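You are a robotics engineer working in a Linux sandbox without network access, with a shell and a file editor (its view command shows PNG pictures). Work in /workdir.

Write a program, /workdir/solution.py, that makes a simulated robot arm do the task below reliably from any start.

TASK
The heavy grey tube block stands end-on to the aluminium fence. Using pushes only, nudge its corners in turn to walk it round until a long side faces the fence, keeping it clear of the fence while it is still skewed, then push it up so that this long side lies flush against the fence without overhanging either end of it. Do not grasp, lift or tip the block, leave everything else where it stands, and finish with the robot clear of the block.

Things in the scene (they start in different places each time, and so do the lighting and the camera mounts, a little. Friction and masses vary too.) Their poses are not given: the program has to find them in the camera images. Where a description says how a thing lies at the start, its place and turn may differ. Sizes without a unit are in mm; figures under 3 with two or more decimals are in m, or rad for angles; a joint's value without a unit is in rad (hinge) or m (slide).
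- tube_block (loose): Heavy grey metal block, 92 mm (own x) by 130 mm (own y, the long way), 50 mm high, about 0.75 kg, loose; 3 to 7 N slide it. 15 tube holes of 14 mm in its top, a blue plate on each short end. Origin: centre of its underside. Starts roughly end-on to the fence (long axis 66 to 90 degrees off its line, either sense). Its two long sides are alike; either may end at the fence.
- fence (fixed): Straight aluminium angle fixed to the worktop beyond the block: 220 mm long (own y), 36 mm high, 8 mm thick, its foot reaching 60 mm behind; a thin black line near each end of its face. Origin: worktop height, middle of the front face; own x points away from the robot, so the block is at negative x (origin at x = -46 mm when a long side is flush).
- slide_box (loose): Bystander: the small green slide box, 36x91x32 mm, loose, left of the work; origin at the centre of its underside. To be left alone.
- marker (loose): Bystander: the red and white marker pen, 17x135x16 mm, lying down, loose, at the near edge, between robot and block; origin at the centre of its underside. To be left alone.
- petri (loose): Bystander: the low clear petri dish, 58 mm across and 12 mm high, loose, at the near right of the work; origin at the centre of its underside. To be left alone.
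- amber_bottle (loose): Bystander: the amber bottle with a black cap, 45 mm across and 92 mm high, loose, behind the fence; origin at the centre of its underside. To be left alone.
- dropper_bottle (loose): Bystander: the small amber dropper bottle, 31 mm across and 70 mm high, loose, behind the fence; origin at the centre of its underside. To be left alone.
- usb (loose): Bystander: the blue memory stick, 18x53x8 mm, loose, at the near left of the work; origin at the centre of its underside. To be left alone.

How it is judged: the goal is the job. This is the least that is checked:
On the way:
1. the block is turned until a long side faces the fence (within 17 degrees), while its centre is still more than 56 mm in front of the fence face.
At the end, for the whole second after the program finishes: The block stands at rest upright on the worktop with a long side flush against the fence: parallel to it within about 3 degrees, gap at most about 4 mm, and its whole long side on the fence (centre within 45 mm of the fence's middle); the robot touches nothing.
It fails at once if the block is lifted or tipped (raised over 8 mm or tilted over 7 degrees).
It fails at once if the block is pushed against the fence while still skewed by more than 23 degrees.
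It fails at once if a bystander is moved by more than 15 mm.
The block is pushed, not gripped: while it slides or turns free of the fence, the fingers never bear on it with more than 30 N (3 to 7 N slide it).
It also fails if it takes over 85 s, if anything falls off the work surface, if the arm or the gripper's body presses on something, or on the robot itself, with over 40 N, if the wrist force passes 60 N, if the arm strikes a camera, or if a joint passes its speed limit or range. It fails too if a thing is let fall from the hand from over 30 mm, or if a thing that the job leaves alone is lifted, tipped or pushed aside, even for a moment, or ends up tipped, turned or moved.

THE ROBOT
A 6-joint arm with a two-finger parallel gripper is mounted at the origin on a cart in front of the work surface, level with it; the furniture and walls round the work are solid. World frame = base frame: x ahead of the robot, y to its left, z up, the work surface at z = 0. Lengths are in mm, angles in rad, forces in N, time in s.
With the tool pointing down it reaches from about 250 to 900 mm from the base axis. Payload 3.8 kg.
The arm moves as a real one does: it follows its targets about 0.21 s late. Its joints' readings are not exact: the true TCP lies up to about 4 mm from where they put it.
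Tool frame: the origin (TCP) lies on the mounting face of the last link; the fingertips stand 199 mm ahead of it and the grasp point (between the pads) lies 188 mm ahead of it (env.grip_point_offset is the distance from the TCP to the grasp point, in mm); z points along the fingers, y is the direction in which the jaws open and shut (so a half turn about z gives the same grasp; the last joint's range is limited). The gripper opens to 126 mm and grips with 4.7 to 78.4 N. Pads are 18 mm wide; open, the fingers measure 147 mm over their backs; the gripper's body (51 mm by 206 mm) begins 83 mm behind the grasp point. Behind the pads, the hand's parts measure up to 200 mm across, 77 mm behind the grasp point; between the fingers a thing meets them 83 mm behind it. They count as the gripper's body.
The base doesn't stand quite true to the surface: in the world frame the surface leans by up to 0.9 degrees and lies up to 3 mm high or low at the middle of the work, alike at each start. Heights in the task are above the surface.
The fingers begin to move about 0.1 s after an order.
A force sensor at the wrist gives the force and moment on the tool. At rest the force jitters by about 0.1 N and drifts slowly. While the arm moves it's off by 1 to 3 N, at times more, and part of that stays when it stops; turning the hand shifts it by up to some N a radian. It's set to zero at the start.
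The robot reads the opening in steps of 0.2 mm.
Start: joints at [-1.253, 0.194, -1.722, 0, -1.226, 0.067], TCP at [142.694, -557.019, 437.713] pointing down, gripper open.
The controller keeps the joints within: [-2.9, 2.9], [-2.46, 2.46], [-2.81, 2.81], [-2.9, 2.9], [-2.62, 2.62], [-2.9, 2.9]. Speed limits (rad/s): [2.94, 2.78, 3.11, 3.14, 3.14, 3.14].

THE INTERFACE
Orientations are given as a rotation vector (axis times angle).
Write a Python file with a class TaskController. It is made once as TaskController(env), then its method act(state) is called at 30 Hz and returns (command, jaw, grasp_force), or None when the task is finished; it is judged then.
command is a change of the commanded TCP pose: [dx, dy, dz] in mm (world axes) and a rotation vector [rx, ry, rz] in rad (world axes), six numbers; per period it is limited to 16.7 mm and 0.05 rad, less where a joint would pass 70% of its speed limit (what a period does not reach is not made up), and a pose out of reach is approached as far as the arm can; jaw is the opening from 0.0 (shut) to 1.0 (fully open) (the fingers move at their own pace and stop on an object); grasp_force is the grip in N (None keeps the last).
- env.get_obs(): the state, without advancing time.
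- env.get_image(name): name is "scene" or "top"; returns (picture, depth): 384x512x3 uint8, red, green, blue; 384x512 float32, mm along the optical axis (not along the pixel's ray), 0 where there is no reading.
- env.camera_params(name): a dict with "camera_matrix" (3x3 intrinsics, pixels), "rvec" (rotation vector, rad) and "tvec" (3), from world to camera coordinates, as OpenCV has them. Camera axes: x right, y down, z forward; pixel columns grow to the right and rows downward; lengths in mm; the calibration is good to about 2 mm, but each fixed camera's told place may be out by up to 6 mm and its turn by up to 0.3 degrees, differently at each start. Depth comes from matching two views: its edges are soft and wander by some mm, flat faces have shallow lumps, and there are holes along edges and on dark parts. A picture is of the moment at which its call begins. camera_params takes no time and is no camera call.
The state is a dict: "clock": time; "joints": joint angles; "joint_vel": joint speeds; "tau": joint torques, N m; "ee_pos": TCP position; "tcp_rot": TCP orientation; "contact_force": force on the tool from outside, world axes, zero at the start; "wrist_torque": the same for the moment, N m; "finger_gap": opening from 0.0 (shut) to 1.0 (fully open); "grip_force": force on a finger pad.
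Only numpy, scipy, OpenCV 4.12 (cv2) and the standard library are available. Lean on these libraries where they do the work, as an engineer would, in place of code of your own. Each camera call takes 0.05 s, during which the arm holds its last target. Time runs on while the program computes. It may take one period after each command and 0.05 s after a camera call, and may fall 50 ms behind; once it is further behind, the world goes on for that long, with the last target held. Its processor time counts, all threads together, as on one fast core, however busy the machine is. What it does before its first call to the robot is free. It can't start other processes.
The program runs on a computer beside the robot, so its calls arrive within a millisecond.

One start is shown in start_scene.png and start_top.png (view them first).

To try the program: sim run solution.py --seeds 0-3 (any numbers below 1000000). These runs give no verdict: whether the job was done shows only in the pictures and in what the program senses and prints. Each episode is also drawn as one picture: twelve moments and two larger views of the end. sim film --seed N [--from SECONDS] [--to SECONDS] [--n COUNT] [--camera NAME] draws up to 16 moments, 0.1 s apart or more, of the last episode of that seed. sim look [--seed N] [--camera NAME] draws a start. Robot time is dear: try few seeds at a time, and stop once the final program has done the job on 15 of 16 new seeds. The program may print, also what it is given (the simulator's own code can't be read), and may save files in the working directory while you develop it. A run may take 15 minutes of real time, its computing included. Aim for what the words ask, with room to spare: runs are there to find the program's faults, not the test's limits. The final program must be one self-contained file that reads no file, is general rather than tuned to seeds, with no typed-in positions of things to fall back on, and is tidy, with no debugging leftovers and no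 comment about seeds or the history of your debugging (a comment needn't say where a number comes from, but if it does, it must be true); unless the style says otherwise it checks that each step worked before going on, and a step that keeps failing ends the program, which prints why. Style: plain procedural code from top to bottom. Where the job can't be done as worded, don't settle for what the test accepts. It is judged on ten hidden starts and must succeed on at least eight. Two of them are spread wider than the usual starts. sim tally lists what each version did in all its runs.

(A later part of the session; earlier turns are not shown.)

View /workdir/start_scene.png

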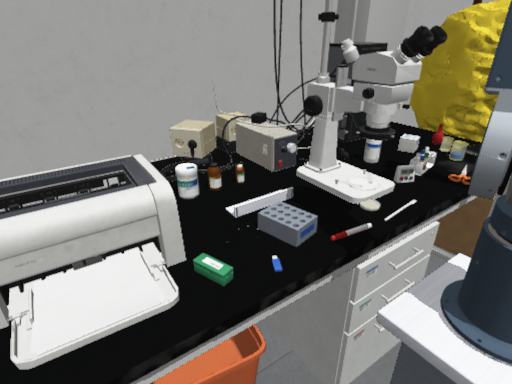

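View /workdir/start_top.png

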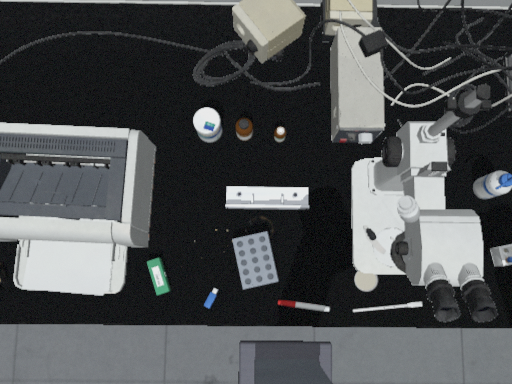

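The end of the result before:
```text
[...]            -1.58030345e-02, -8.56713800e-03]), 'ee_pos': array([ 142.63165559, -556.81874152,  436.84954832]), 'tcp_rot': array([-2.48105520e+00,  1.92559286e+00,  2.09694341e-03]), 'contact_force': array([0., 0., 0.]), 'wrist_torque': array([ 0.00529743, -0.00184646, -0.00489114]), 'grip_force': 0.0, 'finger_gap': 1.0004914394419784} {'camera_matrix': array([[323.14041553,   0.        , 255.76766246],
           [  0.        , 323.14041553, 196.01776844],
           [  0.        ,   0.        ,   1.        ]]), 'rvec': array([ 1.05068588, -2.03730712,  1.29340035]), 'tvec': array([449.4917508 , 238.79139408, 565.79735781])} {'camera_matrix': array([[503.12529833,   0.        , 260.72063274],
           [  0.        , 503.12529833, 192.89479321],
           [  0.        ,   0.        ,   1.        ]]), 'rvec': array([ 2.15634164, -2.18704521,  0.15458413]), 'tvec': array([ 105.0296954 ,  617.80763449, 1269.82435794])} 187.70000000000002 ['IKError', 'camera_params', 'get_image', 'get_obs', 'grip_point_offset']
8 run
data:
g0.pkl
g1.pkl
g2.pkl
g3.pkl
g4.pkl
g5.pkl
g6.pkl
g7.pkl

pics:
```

```bash
cd /workdir; cat > v.py <<'E'
import numpy as np, pickle, cv2
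def cloud(dep,p):
    K=p['camera_matrix'];R=cv2.Rodrigues(p['rvec'])[0]
    v,u=np.mgrid[:384,:512]
    P=np.stack([(u-K[0,2])/K[0,0]*dep,(v-K[1,2])/K[1,1]*dep,dep],-1)
    return (P-p['tvec'])@R
if __name__=='__main__':
  rows=[];rows2=[]
  for k in range(8):
    d=pickle.load(open(f'data/g{k}.pkl','rb'))
    for n in('top','scene'):
        p=d[n+'_p'];R=cv2.Rodrigues(p['rvec'])[0];print(n,-R.T@p['tvec'])
    im,dep=d['top'][0];W=cloud(dep,d['top_p'])
    z=cv2.applyColorMap(np.clip((W[...,2]+15)*3,0,255).astype('u1'),cv2.COLORMAP_TURBO);z[dep==0]=0
    c=lambda a:cv2.resize(a[150:340,140:400],None,fx=2,fy=2,interpolation=cv2.INTER_NEAREST)
    rows.append(np.hstack([c(im[...,::-1]),c(z)]))
  cv2.imwrite('a.png',np.vstack([np.hstack(rows[i:i+2]) for i in range(0,8,2)]))
  d=pickle.load(open(f'data/g3.pkl','rb'))
  o=[]
  for n in('top','scene'):
    im,dep=d[n][0];W=cloud(dep,d[n+'_p'])
    z=cv2.applyColorMap(np.clip((W[...,2]+15)*.5,0,255).astype('u1'),cv2.COLORMAP_TURBO);z[dep==0]=0
    o.append(np.hstack([im[...,::-1],z]))
  cv2.imwrite('b.png',cv2.resize(np.vstack(o),None,fx=1.7,fy=1.7))
E
python3 v.py
```

View /workdir/a.png

View /workdir/b.png

```text
top [ 464.44754891  119.85380564 1334.30780178]
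scene [-52.20732295 612.98645583 464.73221286]
top [ 466.13873428  111.84886248 1358.06404972]
scene [-63.41776962 605.95445685 474.98315166]
top [ 450.92494011  112.26325738 1363.25636557]
scene [-73.00091043 594.28800937 470.76051252]
top [ 464.70326747  130.53414038 1338.81423923]
scene [-68.39713732 594.60762701 462.13611607]
top [ 449.0325144    99.45855687 1361.87566152]
scene [-50.4909176  622.42250812 487.42230749]
top [ 466.61337162  118.06831917 1330.88597718]
scene [-56.84818339 616.73795378 486.4293026 ]
top [ 441.24642223  118.18414872 1361.07557628]
scene [-61.48532965 622.26449746 463.41712697]
top [ 465.74425532  128.78689474 1331.04005746]
scene [-82.34876786 601.2828465  459.20412995]
```

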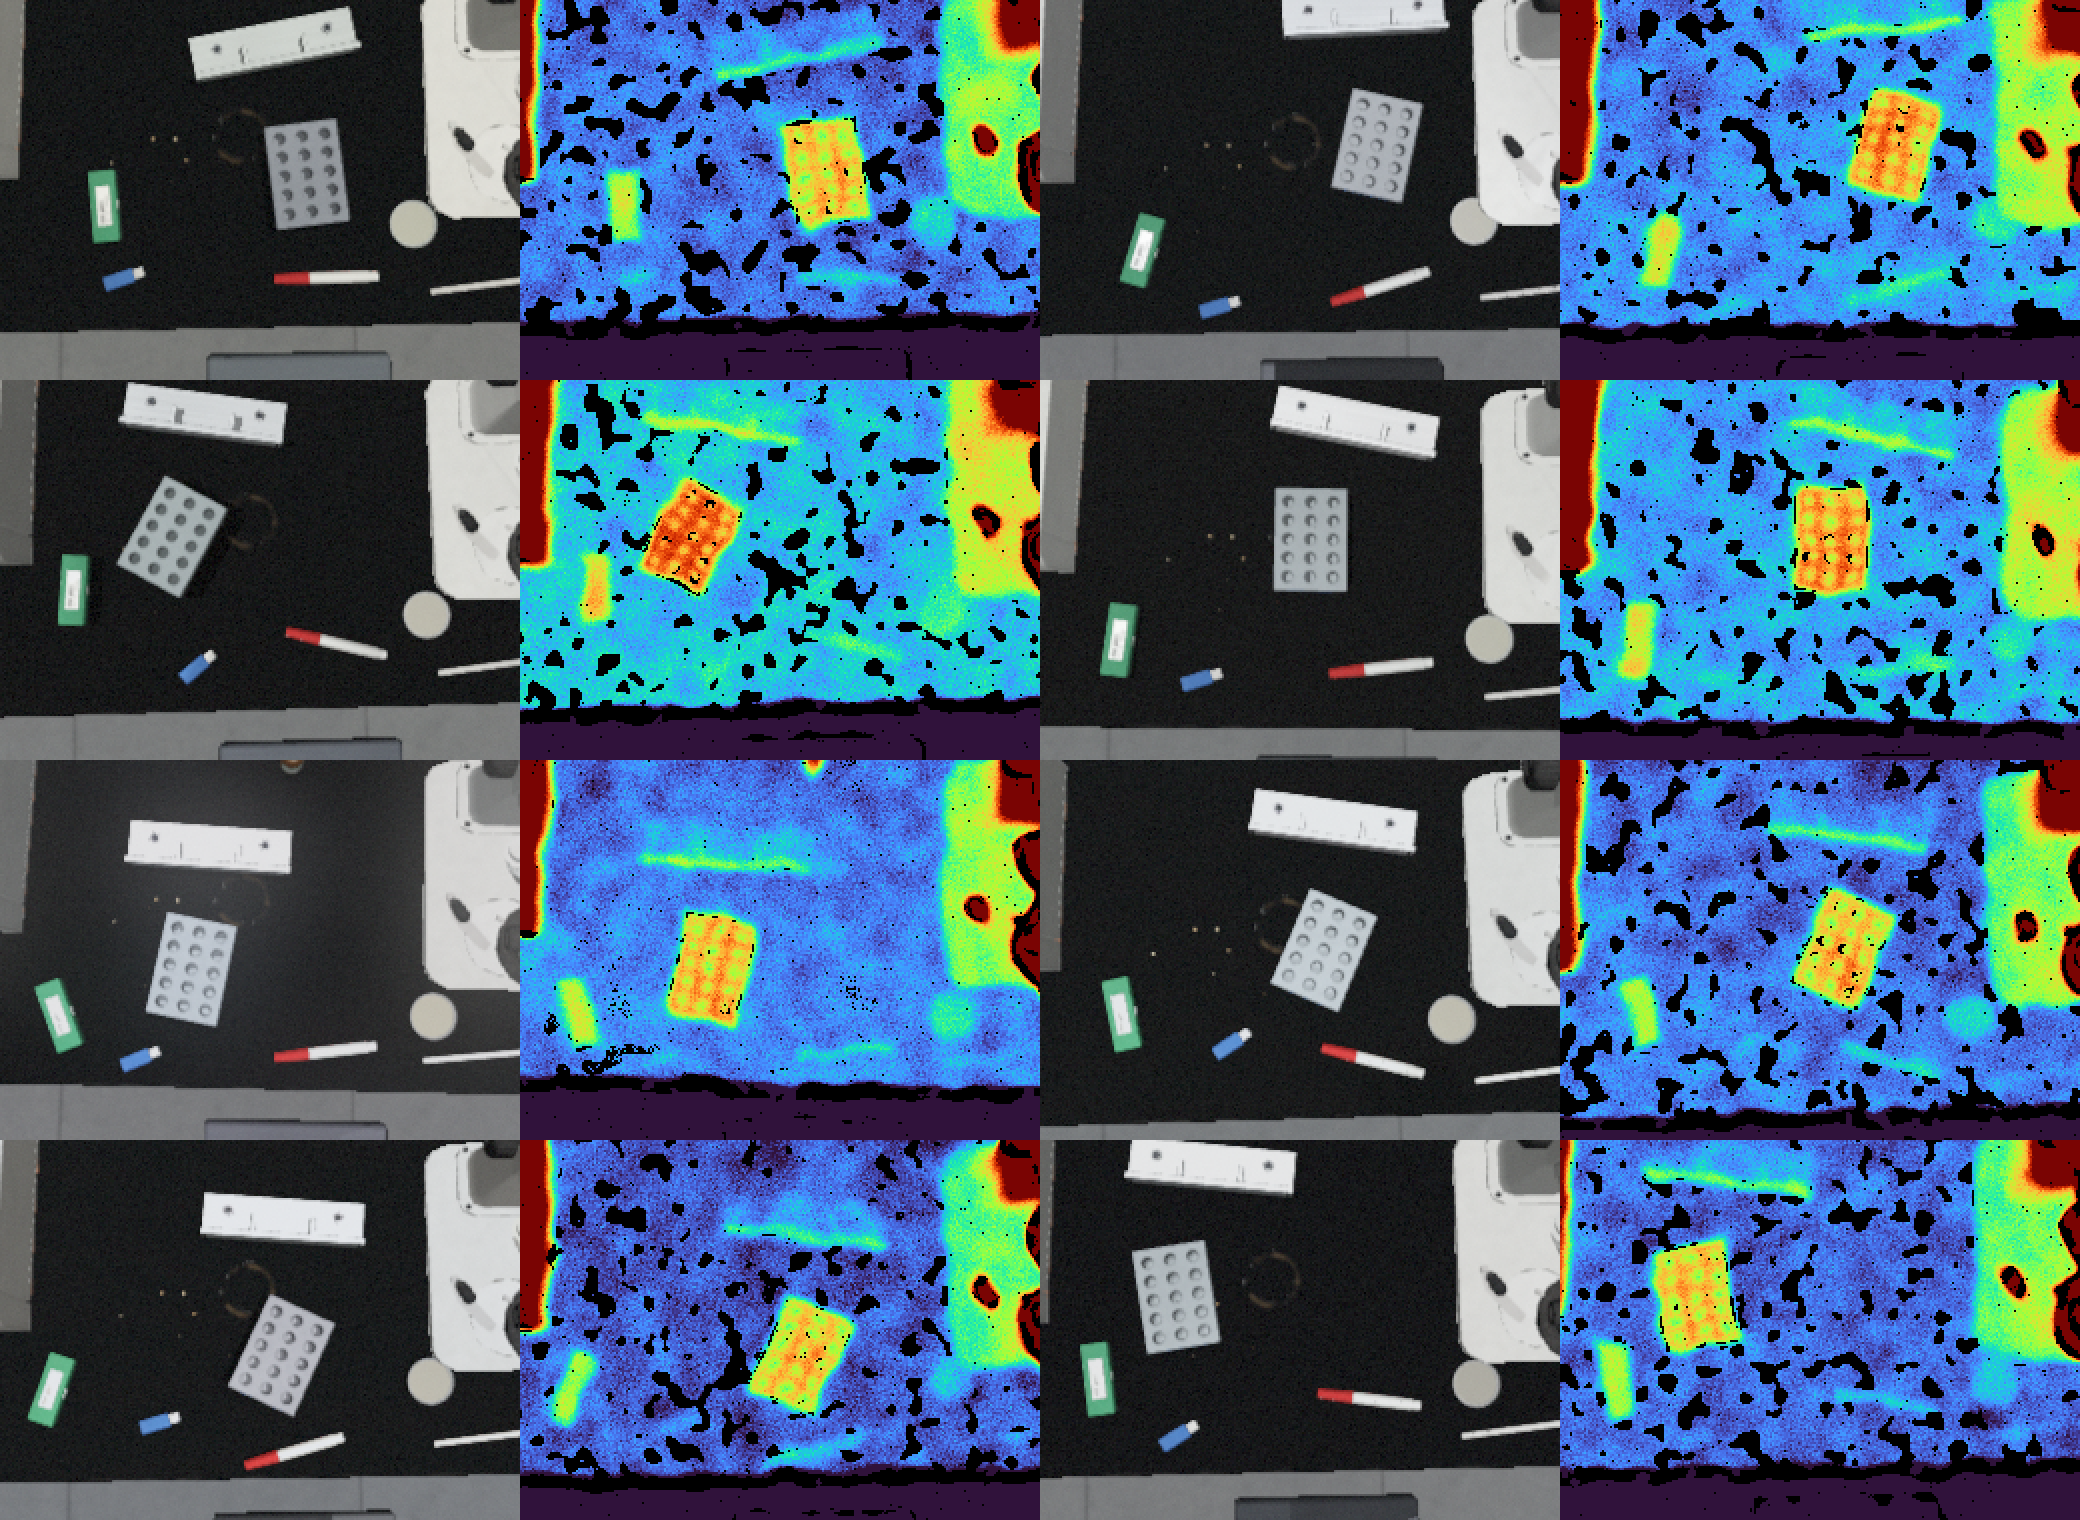

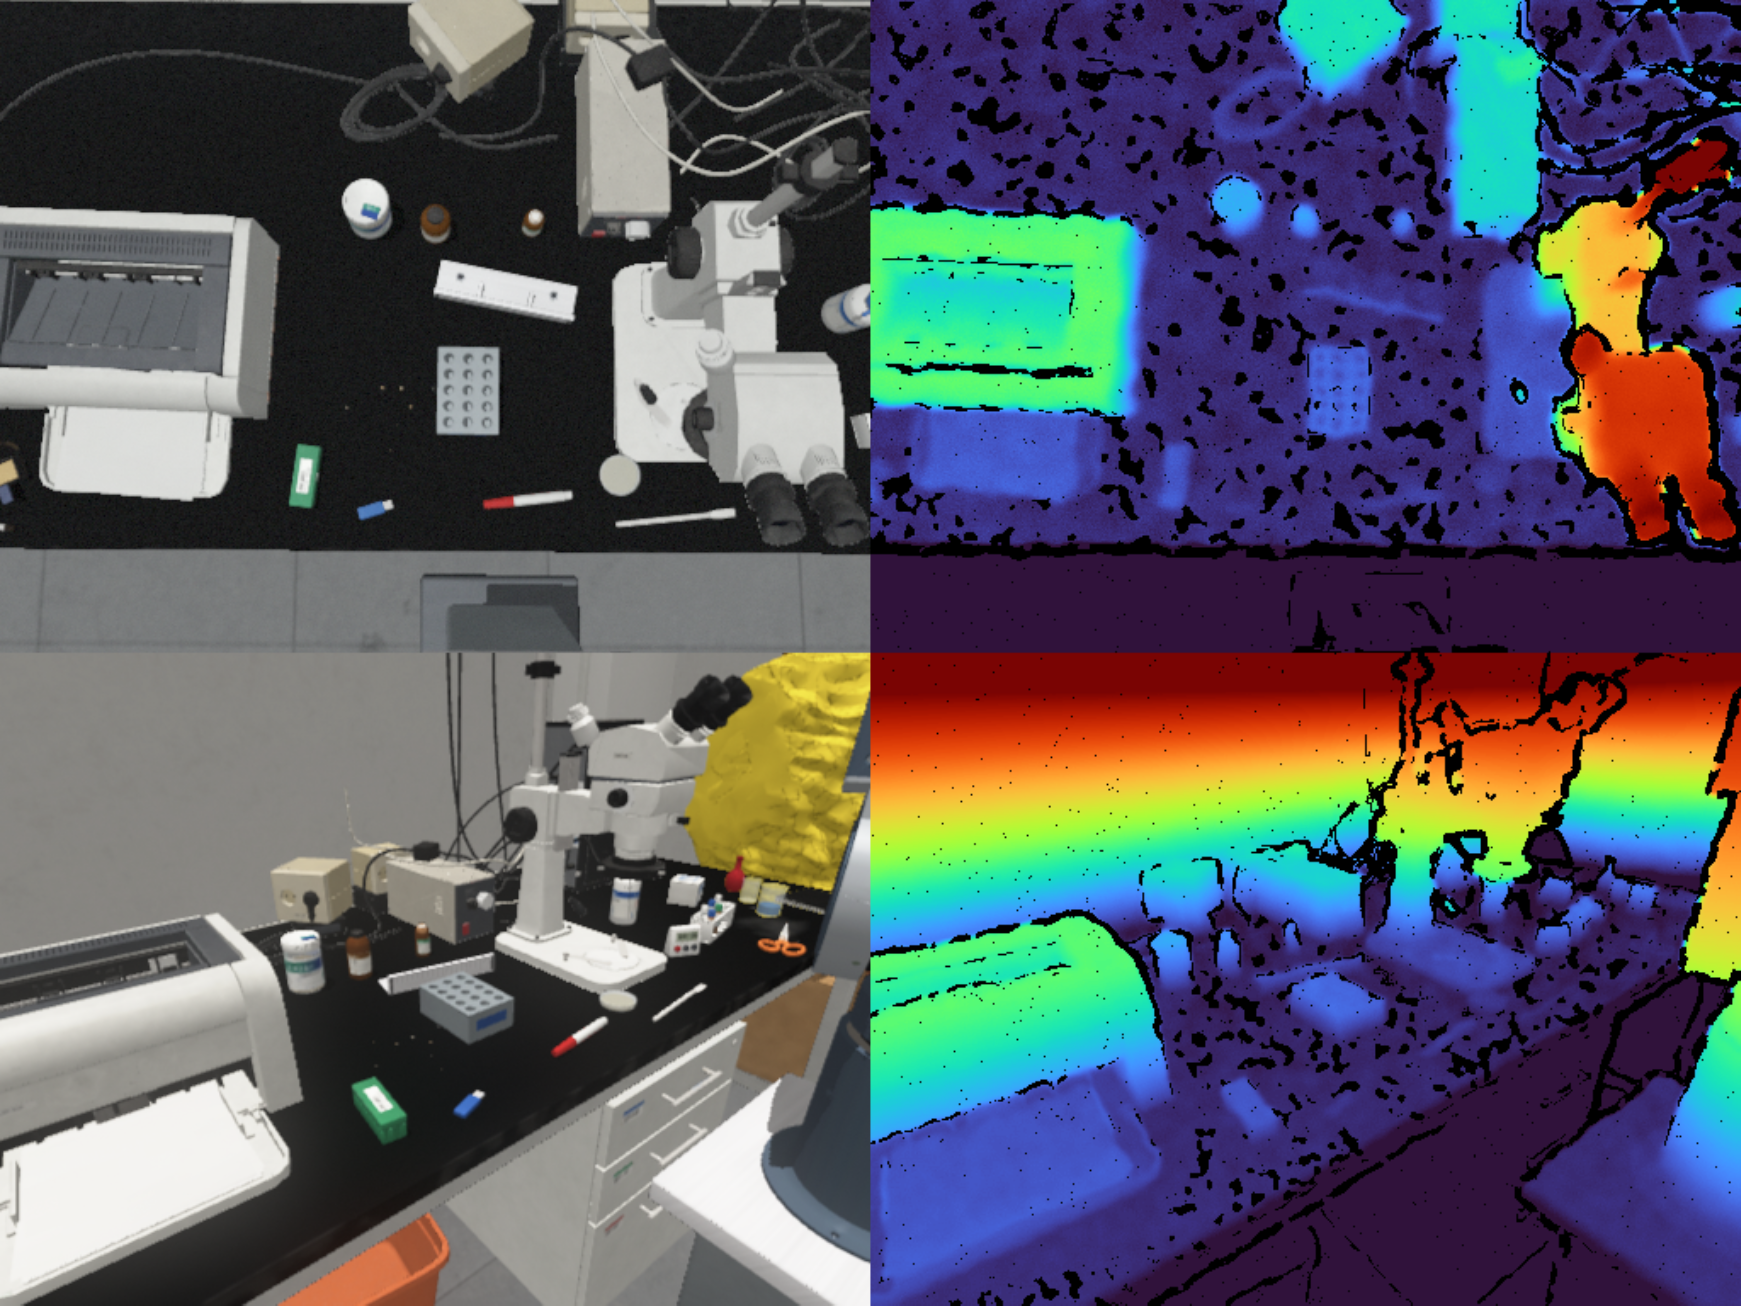

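```bash
cd /workdir; cat > m.py <<'E'
from v import *
import sys
def ortho(im,p,z,x0=900,y0=500,s=1.0,w=1000,h=750):
    v,u=np.mgrid[:h,:w]
    P=np.stack([x0-v*s,y0-u*s,0*u+z],-1).reshape(-1,3).astype(float)
    q=cv2.projectPoints(P,p['rvec'],p['tvec'],p['camera_matrix'],None)[0].reshape(h,w,2).astype('f4')
    return cv2.remap(im,q,None,cv2.INTER_LINEAR)
if __name__=='__main__':
  d=pickle.load(open(f'data/g3.pkl','rb'))
  H=np.full((750,1000),-20.)
  for n in('top','scene'):
    im,dep=d[n][0];W=cloud(dep,d[n+'_p'])[dep>0]
    i=(900-W[:,0]).astype(int);j=(500-W[:,1]).astype(int);ok=(i>=0)&(i<750)&(j>=0)&(j<1000)
    np.maximum.at(H,(i[ok],j[ok]),W[ok,2])
  H=cv2.dilate(H,np.ones((4,4)))
  z=cv2.applyColorMap(np.clip((H+15)*.45,0,255).astype('u1'),cv2.COLORMAP_TURBO)
  o=ortho(d['top'][0][0][...,::-1],d['top_p'],0)
  for a in (z,o):
    for x in range(200,901,100): cv2.line(a,(0,900-x),(1000,900-x),(200,200,200));cv2.putText(a,str(x),(0,900-x),0,.5,(0,255,255))
    for y in range(-500,501,100): cv2.line(a,(500-y,0),(500-y,750),(200,200,200));cv2.putText(a,str(y),(500-y,740),0,.5,(0,255,255))
  cv2.imwrite('a.png',np.hstack([z,o]))
  for y in range(-180,-460,-20): print(y,[int(H[900-x-20:900-x+20,500-y-10:500-y+10].max()) for x in range(240,860,40)])
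  for y in range(300,500,20): print(y,[int(H[900-x-20:900-x+20,500-y-10:500-y+10].max()) for x in range(240,860,40)])
E
python3 m.py
```

View /workdir/a.png

```text
-180 [-20, 1, 11, 469, 490, 469, 436, 436, 453, 453, 40, 296, 294, 266, 146, 145]
-200 [-20, -2, 12, 479, 494, 471, 435, 434, 443, 448, 326, 328, 529, 327, 138, 137]
-220 [-20, -1, 11, 475, 488, 464, 436, 436, 429, 455, 389, 384, 589, 555, 108, 122]
-240 [-20, -2, 11, 475, 490, 462, 436, 436, 427, 398, 455, 384, 590, 584, 276, 116]
-260 [-20, -1, 13, 470, 493, 472, 438, 439, 427, 392, 395, 419, 576, 573, 208, 208]
-280 [-20, -2, 13, 472, 489, 472, 438, 435, 427, 392, 392, 419, 525, 540, 478, 201]
-300 [381, -1, 9, 472, 481, 444, 417, 425, 421, 342, 347, 332, 480, 518, 497, 44]
-320 [-20, -2, 9, 470, 479, 420, 379, 203, 421, 420, 341, 428, 457, 510, 492, 483]
-340 [-20, -4, 48, 286, 473, 407, 17, 203, 420, 420, 20, 428, 457, 403, 375, 483]
-360 [181, -2, 15, 233, 152, 419, 10, 147, 147, 241, 12, 330, 457, 457, 375, 346]
-380 [101, -1, 49, 178, -1, -2, 33, 4, 134, 419, 134, 330, 330, 414, 332, 369]
-400 [198, 369, 25, 118, -1, 22, 409, 1, 185, 133, 120, 24, 429, 176, 406, 363]
-420 [-20, 369, 51, 78, -7, 49, 399, 33, 0, 119, 169, 119, 313, 325, 364, 291]
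-440 [-20, 328, 50, 16, -4, 51, 52, 400, -4, 118, 105, 96, 6, 325, 401, 362]
300 [-20, 4, 15, 14, 14, 23, 21, 9, 8, 9, 11, 10, 9, 16, 16, 48]
320 [-20, 4, 10, 35, 37, 40, 32, 11, 7, 10, 12, 11, 16, 16, 8, 7]
340 [-20, 4, 10, 42, 44, 41, 38, 8, 6, 9, 23, 23, 14, 11, 5, 11]
360 [-20, 6, 10, 40, 43, 38, 27, 13, 17, 40, 22, 21, 12, 11, 5, 9]
380 [-20, 4, 7, 17, 18, 13, 12, 125, 27, 40, 13, 182, 12, 27, 16, 10]
400 [-20, 5, 10, 17, 15, 10, 161, 197, 203, 204, 207, 204, 203, 203, 181, 9]
420 [-20, 5, 11, 9, 15, 11, 170, 205, 207, 205, 207, 209, 207, 202, 180, 39]
440 [-20, 4, 10, 7, 11, 12, 172, 205, 209, 206, 208, 207, 209, 205, 166, 39]
460 [-20, 5, 10, 19, 24, 30, 177, 205, 208, 206, 204, 205, 210, 205, 184, 170]
480 [-20, 6, 10, 24, 38, 39, 176, 203, 207, 196, 183, 199, 206, 203, 185, 170]
```

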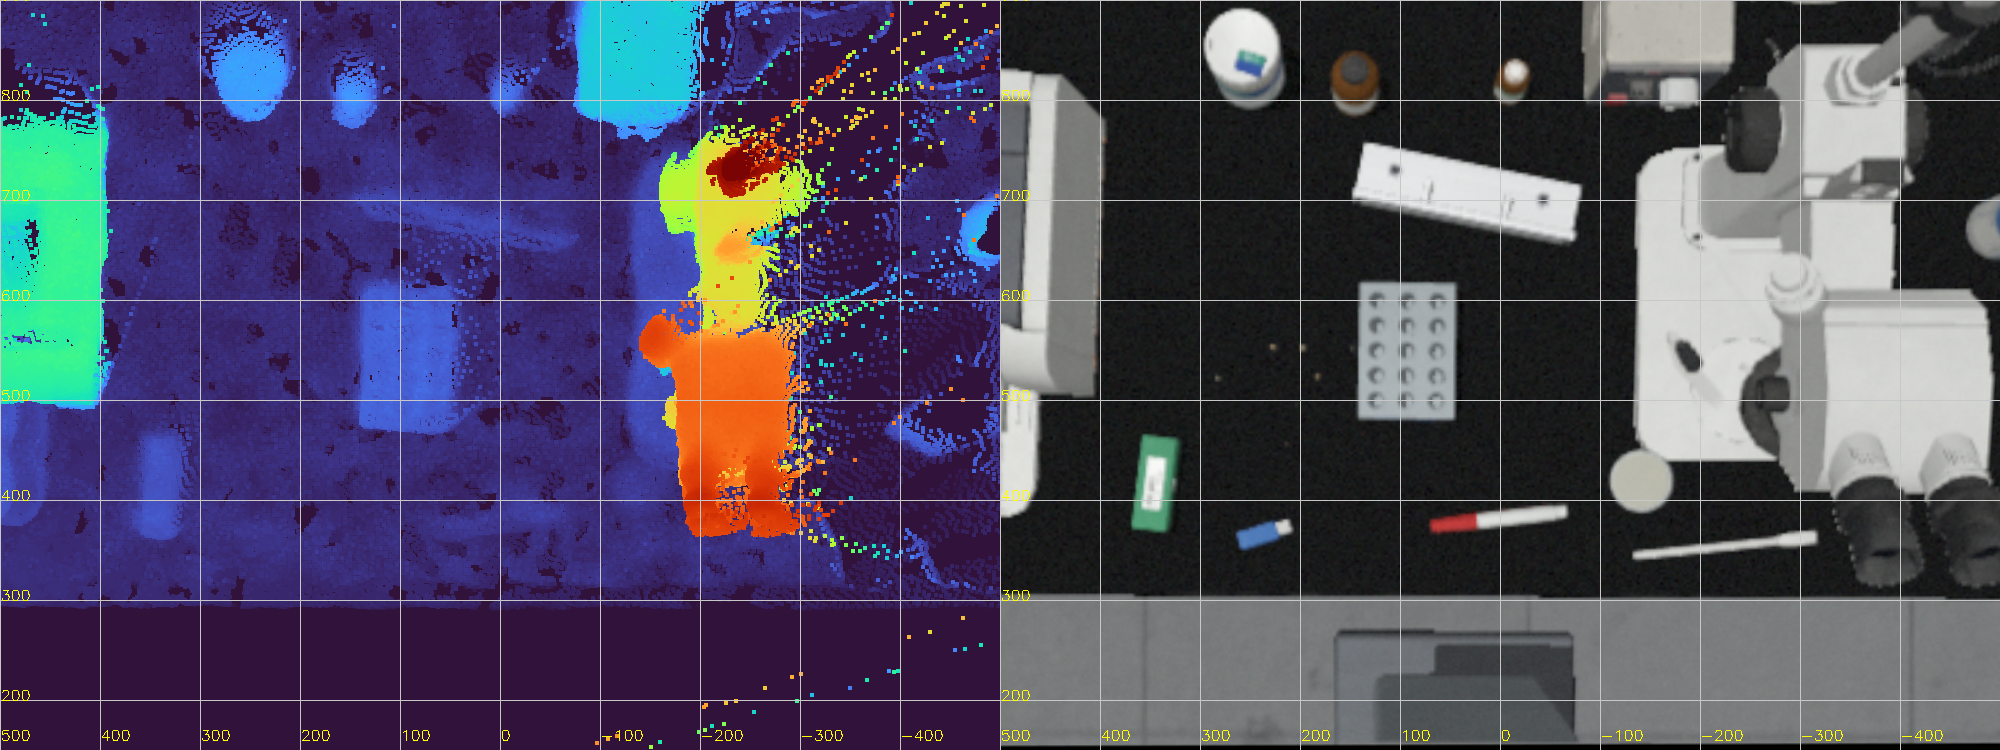

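```bash
cd /workdir; cat > e1.py <<'E'
import numpy as np, pickle
from scipy.spatial.transform import Rotation as Ro
class TaskController:
    def __init__(s, env):
        s.env=env; s.g=s.run(); s.st=env.get_obs(); s.jaw=0.; s.log=[]
        s.p=np.r_[s.st['ee_pos'],0]; R=Ro.from_rotvec(s.st['tcp_rot']).as_matrix(); s.p[3]=np.arctan2(R[1,0],R[0,0]); s.shots=[]
    def act(s,st):
        s.st=st; s.log.append((st,s.p.copy())); 
        q=next(s.g,None)
        if q is None:
            pickle.dump((s.log,s.shots),open('/workdir/data/e1.pkl','wb')); return None
        d=q-s.p; s.p=q.copy()
        return np.r_[d[:3],0,0,d[3]],s.jaw,20
    def go(s,q,T,polar=False):
        a=s.p.copy(); q=np.array(q,float)
        if polar: a[:2]=np.hypot(*a[:2]),np.arctan2(a[1],a[0])
        for u in np.linspace(0,1,int(T*30)+1)[1:]:
            w=a+(q-a)*(1-np.cos(np.pi*u))/2
            if polar: w[:2]=w[0]*np.cos(w[1]),w[0]*np.sin(w[1])
            yield w
    def shot(s):
        yield from s.go(s.p,.6)
        d={'st':s.st}
        for n in('top','scene'): d[n]=s.env.get_image(n); d[n+'_p']=s.env.camera_params(n)
        s.shots.append(d); print(s.st['clock'],s.p,s.st['ee_pos'],s.st['joints'].round(2),s.st['contact_force'].round(1),s.st['finger_gap'])
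    def run(s):
        yield from s.go([300,-1.32,438,-1.32],1.2,True)
        yield from s.go([300,0.2,438,0.2],1.8,True)
        yield from s.shot()
        yield from s.go([300,0.2,290,0.2],1,True)
        yield from s.shot()
        yield from s.go([330,300,450,-0.7],1.5)
        yield from s.go([200,420,480,-0.6],1.5)
        yield from s.shot()
        yield from s.go([200,420,480,0.95],1.8)
        yield from s.shot()
        s.jaw=.6
        yield from s.go(s.p,1)
        yield from s.shot()
        s.jaw=0
        yield from s.go([520,60,290,1.57],2)
        yield from s.shot()
E
sim run e1.py --seeds 0; cat > s1.py <<'E'
import pickle,cv2,numpy as np
log,sh=pickle.load(open('data/e1.pkl','rb'))
cv2.imwrite('a.png',np.vstack([np.hstack([d[n][0][...,::-1] for d in sh[i:i+2] for n in('top','scene')]) for i in (0,2,4)]))
E
python3 s1.py; ls pics run
```

View /workdir/a.png

```text
seed 0: ran (17.3 s)
  peaks (forces smoothed over 0.04 s; joint_speed as a share of its limit): {'wrist_N': 1.37, 'joint_speed': 0.45}
  printed:
    3.6 [2.94019973e+02 5.96007992e+01 4.38000000e+02 2.00000000e-01] [294.25839784  58.96644126 438.88674765] [ 0.33 -0.45 -2.29  0.   -1.3   0.13] [-8.5 -5.  -0.2] 0.0030596068484464176
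    5.3 [2.94019973e+02 5.96007992e+01 2.90000000e+02 2.00000000e-01] [294.1292726  59.435309  291.3146208] [ 0.33 -0.24 -2.47  0.   -0.91  0.13] [-8.  -5.1 -0.3] 0.0030596068484464176
    9.0 [200.  420.  480.   -0.6] [200.27301346 419.61285026 480.83796206] [ 1.21 -0.07 -1.92  0.   -1.3   1.81] [-5.  -0.9 -0.2] 0.0030596068484464176
    11.5 [200.   420.   480.     0.95] [200.05189107 419.80494622 480.84819671] [ 1.21 -0.07 -1.92  0.   -1.3   0.26] [ -7.7 -10.1  -0.6] 0.0030596068484464176
    13.2 [200.   420.   480.     0.95] [200.05212163 419.79783993 480.83690999] [ 1.21 -0.07 -1.92  0.   -1.3   0.26] [ -7.5 -10.1  -0.3] 0.5996829422954978
    15.9 [520.    60.   290.     1.57] [519.68745961  60.22615102 291.09019177] [ 0.19  0.25 -1.98  0.   -0.91 -1.38] [ -4.3 -12.8  -0.3] 0.0030596068484464176
seed 0 drawn, picture: /workdir/pics/film_9_0.png
1 run
pics:
film_9_0.png
ls: cannot access 'run': No such file or directory
```

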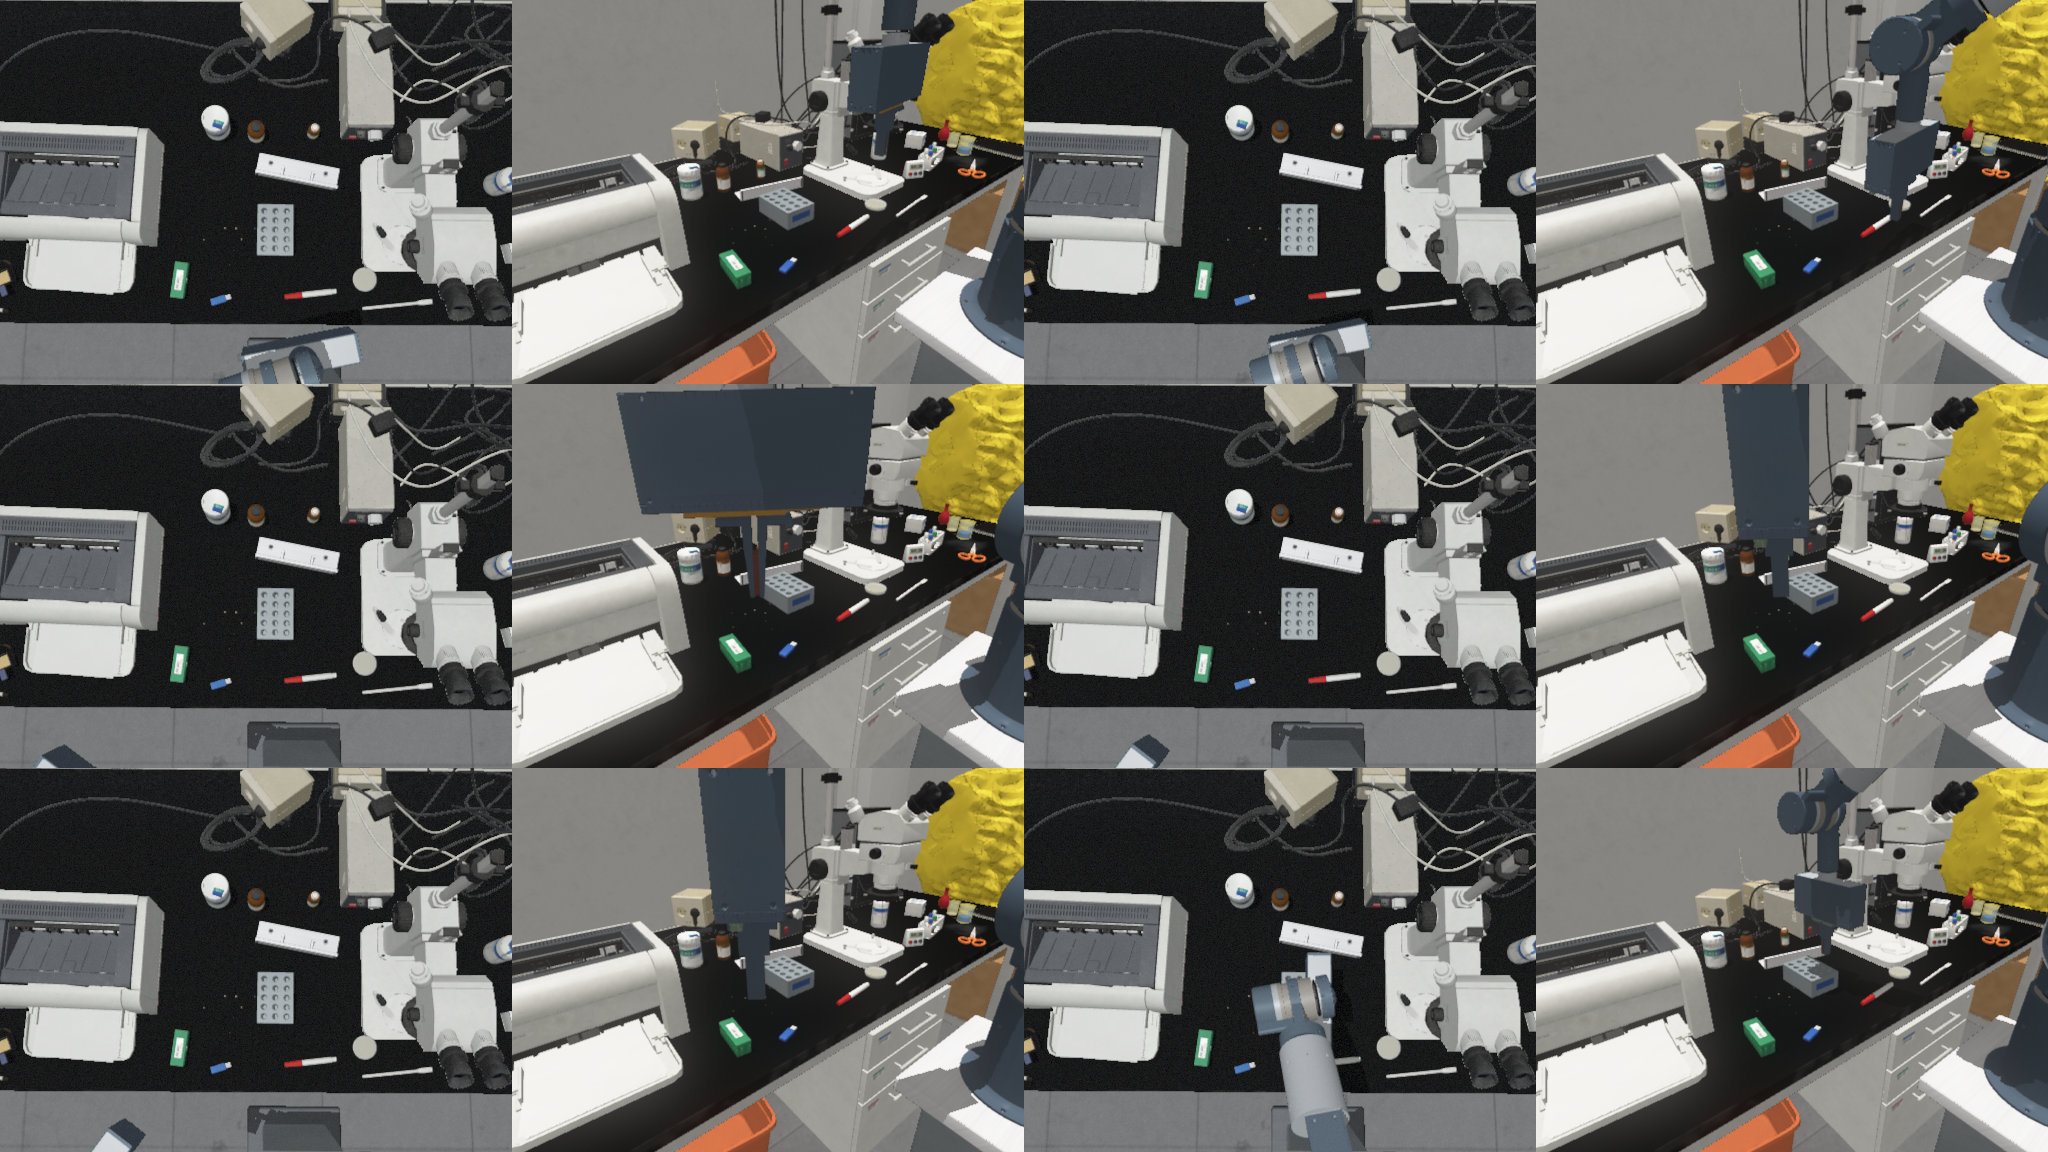

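```bash
cd /workdir; cat > s2.py <<'E'
import pickle,cv2,numpy as np
from v import cloud
from scipy.spatial.transform import Rotation as Ro
log,sh=pickle.load(open('data/e1.pkl','rb'))
o=[]
for k,ax in ((2,1),(3,0),(4,0)):
    d=sh[k];p=d['scene_p'];R=Ro.from_rotvec(d['st']['tcp_rot']).as_matrix()
    v,u=np.mgrid[:800,:600]
    P=d['st']['ee_pos']+((u-300)/6)[...,None]*R[:,ax]+(80+v/6)[...,None]*R[:,2]
    if k==4: P=P-R[:,1]*0
    q=cv2.projectPoints(P.reshape(-1,3),p['rvec'],p['tvec'],p['camera_matrix'],None)[0].reshape(800,600,2).astype('f4')
    a=cv2.remap(d['scene'][0][...,::-1].copy(),q,None,cv2.INTER_CUBIC);a=cv2.convertScaleAbs(a,alpha=2)
    for t in range(0,600,60): cv2.line(a,(t,0),(t,800),(0,120,0))
    for t in range(0,800,60): cv2.line(a,(0,t),(600,t),(0,120,0))
    o.append(a)
cv2.imwrite('a.png',np.hstack(o))
d=sh[5];W=np.vstack([cloud(d[n][1],d[n+'_p'])[d[n][1]>0] for n in('top','scene')]);W=W-d['st']['ee_pos']
for z in range(-120,400,30):
    m=(abs(W[:,2]-z)<15)&(abs(W[:,0])<130)&(abs(W[:,1])<140)
    if m.sum()>5: print(z,m.sum(),np.percentile(W[m,:2],[2,98],axis=0).T.round())
E
python3 s2.py
```

View /workdir/a.png

View /workdir/pics/film_9_0.png

```text
-120 145 [[-86.  97.]
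 [-19.  26.]]
-90 627 [[-109.   93.]
 [ -22.   27.]]
-60 867 [[-109.   91.]
 [ -31.   27.]]
-30 951 [[-109.   99.]
 [ -26.   25.]]
0 1127 [[-107.  102.]
 [ -28.   24.]]
30 284 [[-44.  56.]
 [-20.  20.]]
60 282 [[-32.  31.]
 [-43.  22.]]
90 278 [[-37.  16.]
 [-22.  55.]]
120 792 [[-61.  12.]
 [-28. 122.]]
150 1285 [[-77.  34.]
 [-10. 122.]]
180 3556 [[-117.   25.]
 [  -3.  119.]]
210 782 [[-128.  -18.]
 [   6.   75.]]
240 790 [[-109.  -46.]
 [  -1.   72.]]
270 1203 [[-127.  -76.]
 [  -0.   67.]]
300 388 [[-130. -112.]
 [   4.   51.]]
```

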